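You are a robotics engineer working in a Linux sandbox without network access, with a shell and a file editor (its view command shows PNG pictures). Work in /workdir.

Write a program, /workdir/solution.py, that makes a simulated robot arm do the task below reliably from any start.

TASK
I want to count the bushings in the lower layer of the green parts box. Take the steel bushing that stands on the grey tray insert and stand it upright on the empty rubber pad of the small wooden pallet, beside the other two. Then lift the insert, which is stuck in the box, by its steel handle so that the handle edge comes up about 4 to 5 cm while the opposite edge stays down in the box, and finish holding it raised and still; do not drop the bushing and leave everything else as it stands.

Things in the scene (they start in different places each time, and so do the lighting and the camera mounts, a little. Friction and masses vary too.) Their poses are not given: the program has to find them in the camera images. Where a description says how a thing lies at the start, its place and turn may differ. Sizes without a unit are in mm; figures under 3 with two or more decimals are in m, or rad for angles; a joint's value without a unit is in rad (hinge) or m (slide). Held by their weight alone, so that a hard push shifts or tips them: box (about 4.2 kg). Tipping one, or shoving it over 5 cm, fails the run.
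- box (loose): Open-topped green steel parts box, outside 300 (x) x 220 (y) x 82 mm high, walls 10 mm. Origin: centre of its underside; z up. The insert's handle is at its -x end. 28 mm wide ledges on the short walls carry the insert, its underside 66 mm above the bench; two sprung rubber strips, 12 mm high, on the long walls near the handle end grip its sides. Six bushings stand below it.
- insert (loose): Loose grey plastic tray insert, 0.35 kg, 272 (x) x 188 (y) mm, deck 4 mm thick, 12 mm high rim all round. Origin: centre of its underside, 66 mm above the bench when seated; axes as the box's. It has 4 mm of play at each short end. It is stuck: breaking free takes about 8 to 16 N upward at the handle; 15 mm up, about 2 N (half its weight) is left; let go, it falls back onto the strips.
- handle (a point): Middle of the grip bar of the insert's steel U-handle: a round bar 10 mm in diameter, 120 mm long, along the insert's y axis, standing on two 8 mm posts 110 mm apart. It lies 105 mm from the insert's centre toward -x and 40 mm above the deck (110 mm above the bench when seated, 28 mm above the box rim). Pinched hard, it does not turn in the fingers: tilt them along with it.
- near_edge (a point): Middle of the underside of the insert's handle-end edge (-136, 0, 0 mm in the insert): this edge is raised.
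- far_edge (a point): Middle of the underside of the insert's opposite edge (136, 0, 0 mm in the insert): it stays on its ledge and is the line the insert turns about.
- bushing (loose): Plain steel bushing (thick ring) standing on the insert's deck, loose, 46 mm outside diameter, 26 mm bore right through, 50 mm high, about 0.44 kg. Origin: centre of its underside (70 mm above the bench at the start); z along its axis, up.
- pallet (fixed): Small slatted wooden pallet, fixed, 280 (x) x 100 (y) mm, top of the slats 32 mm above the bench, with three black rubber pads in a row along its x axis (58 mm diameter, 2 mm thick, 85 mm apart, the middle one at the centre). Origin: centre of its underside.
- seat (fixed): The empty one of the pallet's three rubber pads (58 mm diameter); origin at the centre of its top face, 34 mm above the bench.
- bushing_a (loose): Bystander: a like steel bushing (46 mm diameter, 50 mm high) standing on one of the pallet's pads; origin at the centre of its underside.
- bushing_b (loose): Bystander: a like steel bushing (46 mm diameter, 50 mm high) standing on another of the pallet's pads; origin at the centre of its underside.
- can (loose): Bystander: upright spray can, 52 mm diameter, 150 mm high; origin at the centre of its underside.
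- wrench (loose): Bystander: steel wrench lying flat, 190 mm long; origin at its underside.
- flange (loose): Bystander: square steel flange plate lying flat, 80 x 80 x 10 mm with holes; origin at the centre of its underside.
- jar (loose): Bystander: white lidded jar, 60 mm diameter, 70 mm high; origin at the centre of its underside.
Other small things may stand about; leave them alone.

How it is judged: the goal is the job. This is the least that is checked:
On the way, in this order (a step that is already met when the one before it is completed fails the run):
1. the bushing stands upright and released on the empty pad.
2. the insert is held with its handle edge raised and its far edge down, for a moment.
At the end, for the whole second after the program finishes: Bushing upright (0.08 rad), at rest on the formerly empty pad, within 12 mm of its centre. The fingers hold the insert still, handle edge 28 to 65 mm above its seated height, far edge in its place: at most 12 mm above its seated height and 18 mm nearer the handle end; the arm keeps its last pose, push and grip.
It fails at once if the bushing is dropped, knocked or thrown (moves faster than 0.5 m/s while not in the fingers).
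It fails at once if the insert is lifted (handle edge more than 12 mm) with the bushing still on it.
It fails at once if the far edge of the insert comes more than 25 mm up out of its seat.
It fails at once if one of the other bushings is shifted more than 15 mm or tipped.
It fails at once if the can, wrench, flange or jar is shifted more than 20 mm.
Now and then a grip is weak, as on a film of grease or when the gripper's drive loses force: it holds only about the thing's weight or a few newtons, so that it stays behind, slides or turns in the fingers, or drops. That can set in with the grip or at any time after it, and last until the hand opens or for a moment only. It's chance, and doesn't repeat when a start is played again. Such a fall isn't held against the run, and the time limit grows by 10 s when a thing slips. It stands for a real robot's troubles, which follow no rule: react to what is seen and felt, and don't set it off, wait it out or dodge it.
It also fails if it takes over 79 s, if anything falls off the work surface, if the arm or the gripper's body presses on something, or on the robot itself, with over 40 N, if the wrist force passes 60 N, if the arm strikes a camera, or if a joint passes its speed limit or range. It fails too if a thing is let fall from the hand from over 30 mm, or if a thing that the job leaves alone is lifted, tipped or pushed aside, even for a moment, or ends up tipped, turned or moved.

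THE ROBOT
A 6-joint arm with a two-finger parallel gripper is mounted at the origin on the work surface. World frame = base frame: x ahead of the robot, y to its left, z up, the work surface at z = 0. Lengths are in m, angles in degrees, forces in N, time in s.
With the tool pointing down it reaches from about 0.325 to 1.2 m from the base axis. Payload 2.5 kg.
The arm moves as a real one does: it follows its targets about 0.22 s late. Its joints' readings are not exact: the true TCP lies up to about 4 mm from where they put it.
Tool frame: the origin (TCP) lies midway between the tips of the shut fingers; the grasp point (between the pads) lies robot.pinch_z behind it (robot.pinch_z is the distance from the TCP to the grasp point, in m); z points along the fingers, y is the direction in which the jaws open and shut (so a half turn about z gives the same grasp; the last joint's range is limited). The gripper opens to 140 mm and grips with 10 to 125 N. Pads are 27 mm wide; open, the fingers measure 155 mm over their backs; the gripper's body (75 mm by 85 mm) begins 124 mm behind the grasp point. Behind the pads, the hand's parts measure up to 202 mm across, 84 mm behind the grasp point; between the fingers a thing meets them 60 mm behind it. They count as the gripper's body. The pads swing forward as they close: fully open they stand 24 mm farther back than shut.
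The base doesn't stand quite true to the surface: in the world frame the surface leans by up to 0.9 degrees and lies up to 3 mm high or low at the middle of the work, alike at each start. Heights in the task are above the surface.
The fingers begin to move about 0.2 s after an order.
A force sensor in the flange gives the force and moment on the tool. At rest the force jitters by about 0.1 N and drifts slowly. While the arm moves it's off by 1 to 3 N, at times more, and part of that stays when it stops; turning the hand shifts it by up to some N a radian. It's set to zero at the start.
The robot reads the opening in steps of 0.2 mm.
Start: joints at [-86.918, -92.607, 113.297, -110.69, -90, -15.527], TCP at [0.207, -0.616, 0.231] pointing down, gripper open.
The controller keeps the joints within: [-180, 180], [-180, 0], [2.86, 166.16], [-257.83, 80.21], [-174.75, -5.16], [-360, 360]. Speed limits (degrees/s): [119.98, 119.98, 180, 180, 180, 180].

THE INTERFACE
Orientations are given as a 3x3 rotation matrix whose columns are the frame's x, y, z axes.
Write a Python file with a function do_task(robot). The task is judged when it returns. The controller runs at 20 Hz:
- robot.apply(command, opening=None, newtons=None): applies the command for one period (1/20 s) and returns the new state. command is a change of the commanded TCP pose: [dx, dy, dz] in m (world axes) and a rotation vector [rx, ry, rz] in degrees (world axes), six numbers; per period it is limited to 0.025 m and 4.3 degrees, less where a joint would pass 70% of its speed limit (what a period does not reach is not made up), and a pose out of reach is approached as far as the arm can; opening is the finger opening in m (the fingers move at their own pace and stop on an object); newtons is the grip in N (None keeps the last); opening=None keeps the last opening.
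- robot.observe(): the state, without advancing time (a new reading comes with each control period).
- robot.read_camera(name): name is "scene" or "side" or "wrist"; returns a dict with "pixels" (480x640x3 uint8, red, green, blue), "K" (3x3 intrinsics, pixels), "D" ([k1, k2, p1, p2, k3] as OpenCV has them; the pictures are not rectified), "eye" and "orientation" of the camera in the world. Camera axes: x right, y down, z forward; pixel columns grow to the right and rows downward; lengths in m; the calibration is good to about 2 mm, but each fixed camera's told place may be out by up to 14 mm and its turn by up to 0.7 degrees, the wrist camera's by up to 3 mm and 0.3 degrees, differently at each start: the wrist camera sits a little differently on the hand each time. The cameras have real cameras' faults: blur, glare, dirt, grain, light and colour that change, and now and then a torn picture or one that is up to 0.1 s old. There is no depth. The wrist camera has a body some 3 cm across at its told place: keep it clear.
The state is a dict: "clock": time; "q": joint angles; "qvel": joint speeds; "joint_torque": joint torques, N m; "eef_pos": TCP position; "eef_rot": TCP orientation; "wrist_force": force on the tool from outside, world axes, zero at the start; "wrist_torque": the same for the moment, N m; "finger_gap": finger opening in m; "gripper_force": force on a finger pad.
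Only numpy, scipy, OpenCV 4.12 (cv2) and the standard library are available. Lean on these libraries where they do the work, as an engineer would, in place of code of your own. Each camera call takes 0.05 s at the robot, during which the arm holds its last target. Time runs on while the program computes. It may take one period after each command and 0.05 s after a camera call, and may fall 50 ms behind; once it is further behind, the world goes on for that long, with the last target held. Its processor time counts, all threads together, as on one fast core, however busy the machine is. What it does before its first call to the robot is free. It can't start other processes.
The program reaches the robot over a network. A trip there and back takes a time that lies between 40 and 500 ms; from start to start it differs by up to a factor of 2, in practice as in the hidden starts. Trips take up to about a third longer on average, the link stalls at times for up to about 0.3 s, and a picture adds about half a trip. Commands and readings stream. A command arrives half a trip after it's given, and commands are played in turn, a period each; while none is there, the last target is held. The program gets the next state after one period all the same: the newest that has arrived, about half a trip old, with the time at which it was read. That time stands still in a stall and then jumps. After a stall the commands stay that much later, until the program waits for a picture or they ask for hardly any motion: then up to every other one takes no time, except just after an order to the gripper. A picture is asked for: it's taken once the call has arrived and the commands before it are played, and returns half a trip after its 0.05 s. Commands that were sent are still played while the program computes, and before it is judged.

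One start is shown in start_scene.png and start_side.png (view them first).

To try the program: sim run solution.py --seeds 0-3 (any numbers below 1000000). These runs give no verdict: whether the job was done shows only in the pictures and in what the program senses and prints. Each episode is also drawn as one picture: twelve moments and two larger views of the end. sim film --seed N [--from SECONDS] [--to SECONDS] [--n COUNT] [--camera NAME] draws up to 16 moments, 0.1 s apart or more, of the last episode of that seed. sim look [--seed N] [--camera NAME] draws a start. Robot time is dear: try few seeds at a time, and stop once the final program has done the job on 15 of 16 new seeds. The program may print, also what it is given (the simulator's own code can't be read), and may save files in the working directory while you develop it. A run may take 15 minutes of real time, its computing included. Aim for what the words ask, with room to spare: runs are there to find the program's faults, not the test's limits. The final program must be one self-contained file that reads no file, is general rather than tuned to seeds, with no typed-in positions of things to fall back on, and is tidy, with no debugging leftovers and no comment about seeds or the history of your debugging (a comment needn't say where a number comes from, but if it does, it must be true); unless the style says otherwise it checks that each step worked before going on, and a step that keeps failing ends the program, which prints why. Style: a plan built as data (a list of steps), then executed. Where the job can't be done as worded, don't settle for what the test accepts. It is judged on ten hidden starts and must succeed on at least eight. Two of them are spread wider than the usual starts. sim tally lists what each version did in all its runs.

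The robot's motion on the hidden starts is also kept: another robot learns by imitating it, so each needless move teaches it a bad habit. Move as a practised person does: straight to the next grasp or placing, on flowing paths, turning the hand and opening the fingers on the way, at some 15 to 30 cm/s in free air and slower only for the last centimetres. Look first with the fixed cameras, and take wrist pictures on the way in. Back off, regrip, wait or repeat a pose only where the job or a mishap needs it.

View /workdir/start_scene.png

View /workdir/start_side.png

```bash
cd /workdir; ls -la; sim --help; sim run --help; sim look --help; sim film --help; nproc; python3 -V
```

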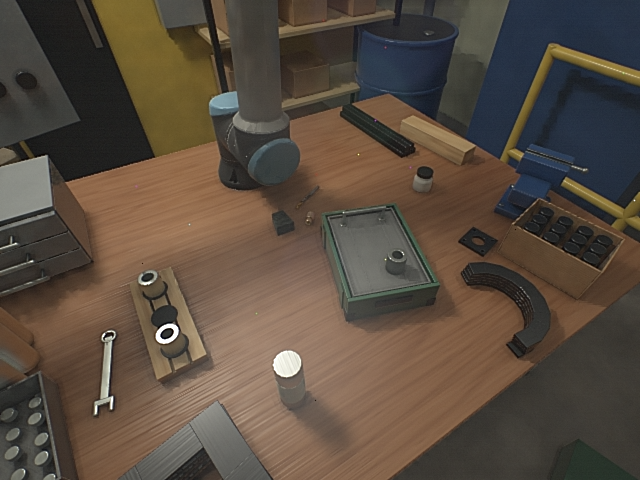

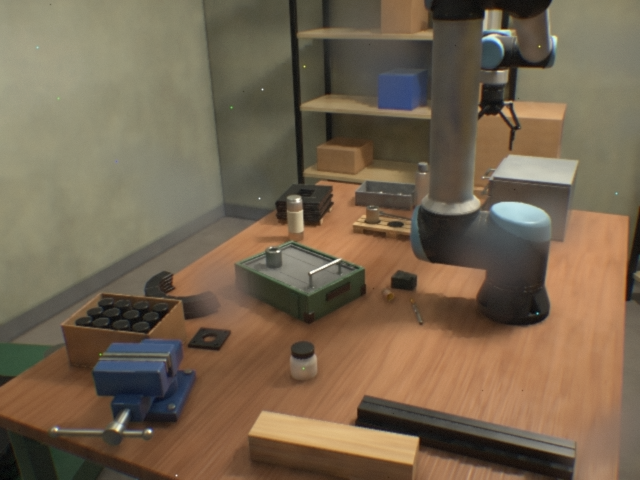

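```text
total 796
drwxr-xr-x  3 agent agent   4096 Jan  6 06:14 .
drwxr-xr-x 23 root  root    4096 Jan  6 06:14 ..
drwxr-xr-x  2 agent agent   4096 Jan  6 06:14 pics
-rw-r--r--  1 agent agent 416558 Jan  1  1970 start_scene.png
-rw-r--r--  1 agent agent 384398 Jan  1  1970 start_side.png
usage: sim [-h] {run,look,film,tally} ...

positional arguments:
  {run,look,film,tally}

options:
  -h, --help            show this help message and exit
usage: sim run [-h] [--seeds SEEDS] [--film] program

positional arguments:
  program

options:
  -h, --help     show this help message and exit
  --seeds SEEDS
  --film
usage: sim look [-h] [--seed SEED] [--camera CAMERA]

options:
  -h, --help       show this help message and exit
  --seed SEED
  --camera CAMERA
usage: sim film [-h] [--seed SEED] [--from START] [--to STOP] [--n N]
                [--camera CAMERA]

options:
  -h, --help       show this help message and exit
  --seed SEED
  --from START
  --to STOP
  --n N
  --camera CAMERA
4
Python 3.13.15
```

```bash
cd /workdir; mkdir -p d; cat > cap.py <<'E'
import numpy as np, pickle, time, os
def do_task(robot):
    s=robot.observe(); out={'s':s}
    for n in ('scene','side','wrist'):
        out[n]=robot.read_camera(n)
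    out['scene2']=robot.read_camera('scene')
    k=len([f for f in os.listdir('d') if f.startswith('cap')])
    pickle.dump(out,open(f'd/cap{k}.pkl','wb'))
    np.set_printoptions(precision=4,suppress=True)
    if k<2:
        print(s, robot.pinch_z, dir(robot))
        for n in ('scene','side','wrist'): print(n,{a:b for a,b in out[n].items() if a!='pixels'})
    print(robot.observe()['clock'])
E
time sim run cap.py --seeds 0-1; ls pics d; sim tally
```

```text
seed 0: ran (2.27 s)
  peaks (forces smoothed over 0.04 s; joint_speed as a share of its limit): {'wrist_N': 0.03, 'joint_speed': 0.0}
  printed:
    {'clock': 0.0, 'q': array([ -86.9178,  -92.6072,  113.2968, -110.6897,  -90.0002,  -15.5274]), 'qvel': array([ 0.0263, -0.008 , -0.0275, -0.0111, -0.0267,  0.01  ]), 'joint_torque': array([ -0.2287, -39.8763, -44.7178,  -4.273 ,  -0.0047,   0.0032]), 'eef_pos': array([ 0.2074, -0.616 ,  0.2312]), 'eef_rot': array([[ 0.3191, -0.9477, -0.    ],
           [-0.9477, -0.3191, -0.    ],
           [-0.    ,  0.    , -1.    ]]), 'wrist_force': array([0., 0., 0.]), 'wrist_torque': array([-0.    , -0.0006,  0.0004]), 'gripper_force': 0.0, 'finger_gap': 0.14008} 0.0188 ['MotionError', '__class__', '__delattr__', '__dict__', '__dir__', '__doc__', '__eq__', '__format__', '__ge__', '__getattribute__', '__getstate__', '__gt__', '__hash__', '__init__', '__init_subclass__', '__le__', '__lt__', '__module__', '__ne__', '__new__', '__reduce__', '__reduce_ex__', '__repr__', '__setattr__', '__sizeof__', '__str__', '__subclasshook__', '__weakref__', 'apply', 'observe', 'pinch_z', 'read_camera']
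    scene {'K': array([[348.12,   0.  , 328.36],
           [  0.  , 348.12, 240.66],
           [  0.  ,   0.  ,   1.  ]]), 'D': array([0., 0., 0., 0., 0.]), 'eye': array([ 1.0161, -0.2944,  0.7687]), 'orientation': array([[ 0.5085,  0.6487, -0.5662],
           [ 0.861 , -0.3745,  0.3442],
           [ 0.0112, -0.6625, -0.749 ]])}
    side {'K': array([[603.4667,   0.    , 337.5   ],
           [  0.    , 603.4667, 254.5667],
           [  0.    ,   0.    ,   1.    ]]), 'D': array([-0.0103,  0.    ,  0.    ,  0.    ,  0.    ]), 'eye': array([-0.1607,  1.4445,  0.7666]), 'orientation': array([[-0.9005, -0.1888,  0.3918],
           [-0.4345,  0.3539, -0.8282],
           [ 0.0177, -0.916 , -0.4007]])}
    wrist {'K': array([[388.57,   0.  , 314.81],
           [  0.  , 388.52, 244.15],
           [  0.  ,   0.  ,   1.  ]]), 'D': array([-0.0498,  0.0519, -0.0003,  0.0008, -0.0152]), 'eye': array([ 0.2083, -0.6954,  0.4548]), 'orientation': array([[-0.9478, -0.3109, -0.0716],
           [-0.319 ,  0.9229,  0.2155],
           [-0.0009,  0.2271, -0.9739]])}
    0.9083
seed 1: ran (2.36 s)
  peaks (forces smoothed over 0.04 s; joint_speed as a share of its limit): {'wrist_N': 0.03, 'joint_speed': 0.0}
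  printed:
    {'clock': 0.0, 'q': array([ -86.9177,  -92.6071,  113.2967, -110.6898,  -90.0002,  -15.5271]), 'qvel': array([ 0.0012,  0.0097, -0.0222,  0.0025,  0.043 ,  0.0417]), 'joint_torque': array([ -0.227 , -39.887 , -44.7138,  -4.2717,   0.0042,   0.0075]), 'eef_pos': array([ 0.2074, -0.616 ,  0.2312]), 'eef_rot': array([[ 0.3191, -0.9477, -0.    ],
           [-0.9477, -0.3191, -0.    ],
           [ 0.    ,  0.    , -1.    ]]), 'wrist_force': array([0., 0., 0.]), 'wrist_torque': array([0.0071, 0.0047, 0.0027]), 'gripper_force': 0.0, 'finger_gap': 0.14008} 0.0188 ['MotionError', '__class__', '__delattr__', '__dict__', '__dir__', '__doc__', '__eq__', '__format__', '__ge__', '__getattribute__', '__getstate__', '__gt__', '__hash__', '__init__', '__init_subclass__', '__le__', '__lt__', '__module__', '__ne__', '__new__', '__reduce__', '__reduce_ex__', '__repr__', '__setattr__', '__sizeof__', '__str__', '__subclasshook__', '__weakref__', 'apply', 'observe', 'pinch_z', 'read_camera']
    scene {'K': array([[348.12,   0.  , 328.36],
           [  0.  , 348.12, 240.66],
           [  0.  ,   0.  ,   1.  ]]), 'D': array([0., 0., 0., 0., 0.]), 'eye': array([ 1.0223, -0.3132,  0.7225]), 'orientation': array([[ 0.5368,  0.6179, -0.5744],
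           [ 0.8435, -0.38  ,  0.3796],
           [ 0.0163, -0.6883, -0.7252]])}
    side {'K': array([[603.4667,   0.    , 337.5   ],
           [  0.    , 603.4667, 254.5667],
           [  0.    ,   0.    ,   1.    ]]), 'D': array([-0.0103,  0.    ,  0.    ,  0.    ,  0.    ]), 'eye': array([-0.161 ,  1.4579,  0.7821]), 'orientation': array([[-0.91  , -0.1489,  0.3869],
           [-0.4141,  0.3723, -0.8306],
           [-0.0204, -0.9161, -0.4005]])}
    wrist {'K': array([[388.57,   0.  , 314.81],
           [  0.  , 388.52, 244.15],
           [  0.  ,   0.  ,   1.  ]]), 'D': array([-0.0498,  0.0519, -0.0003,  0.0008, -0.0152]), 'eye': array([ 0.2083, -0.6954,  0.4548]), 'orientation': array([[-0.9478, -0.3109, -0.0716],
           [-0.319 ,  0.9229,  0.2155],
           [-0.0009,  0.2271, -0.9739]])}
    0.9917
2 run
d:
cap0.pkl
cap1.pkl

pics:
version 1, cap.py: 2 runs, on seeds 0-1; peak wrist force 0 N, highest fall 0 mm, largest shift of a thing to be left alone 0 mm
The program as it stands hasn't run.

real	0m23.126s
user	0m0.071s
sys	0m0.018s
```

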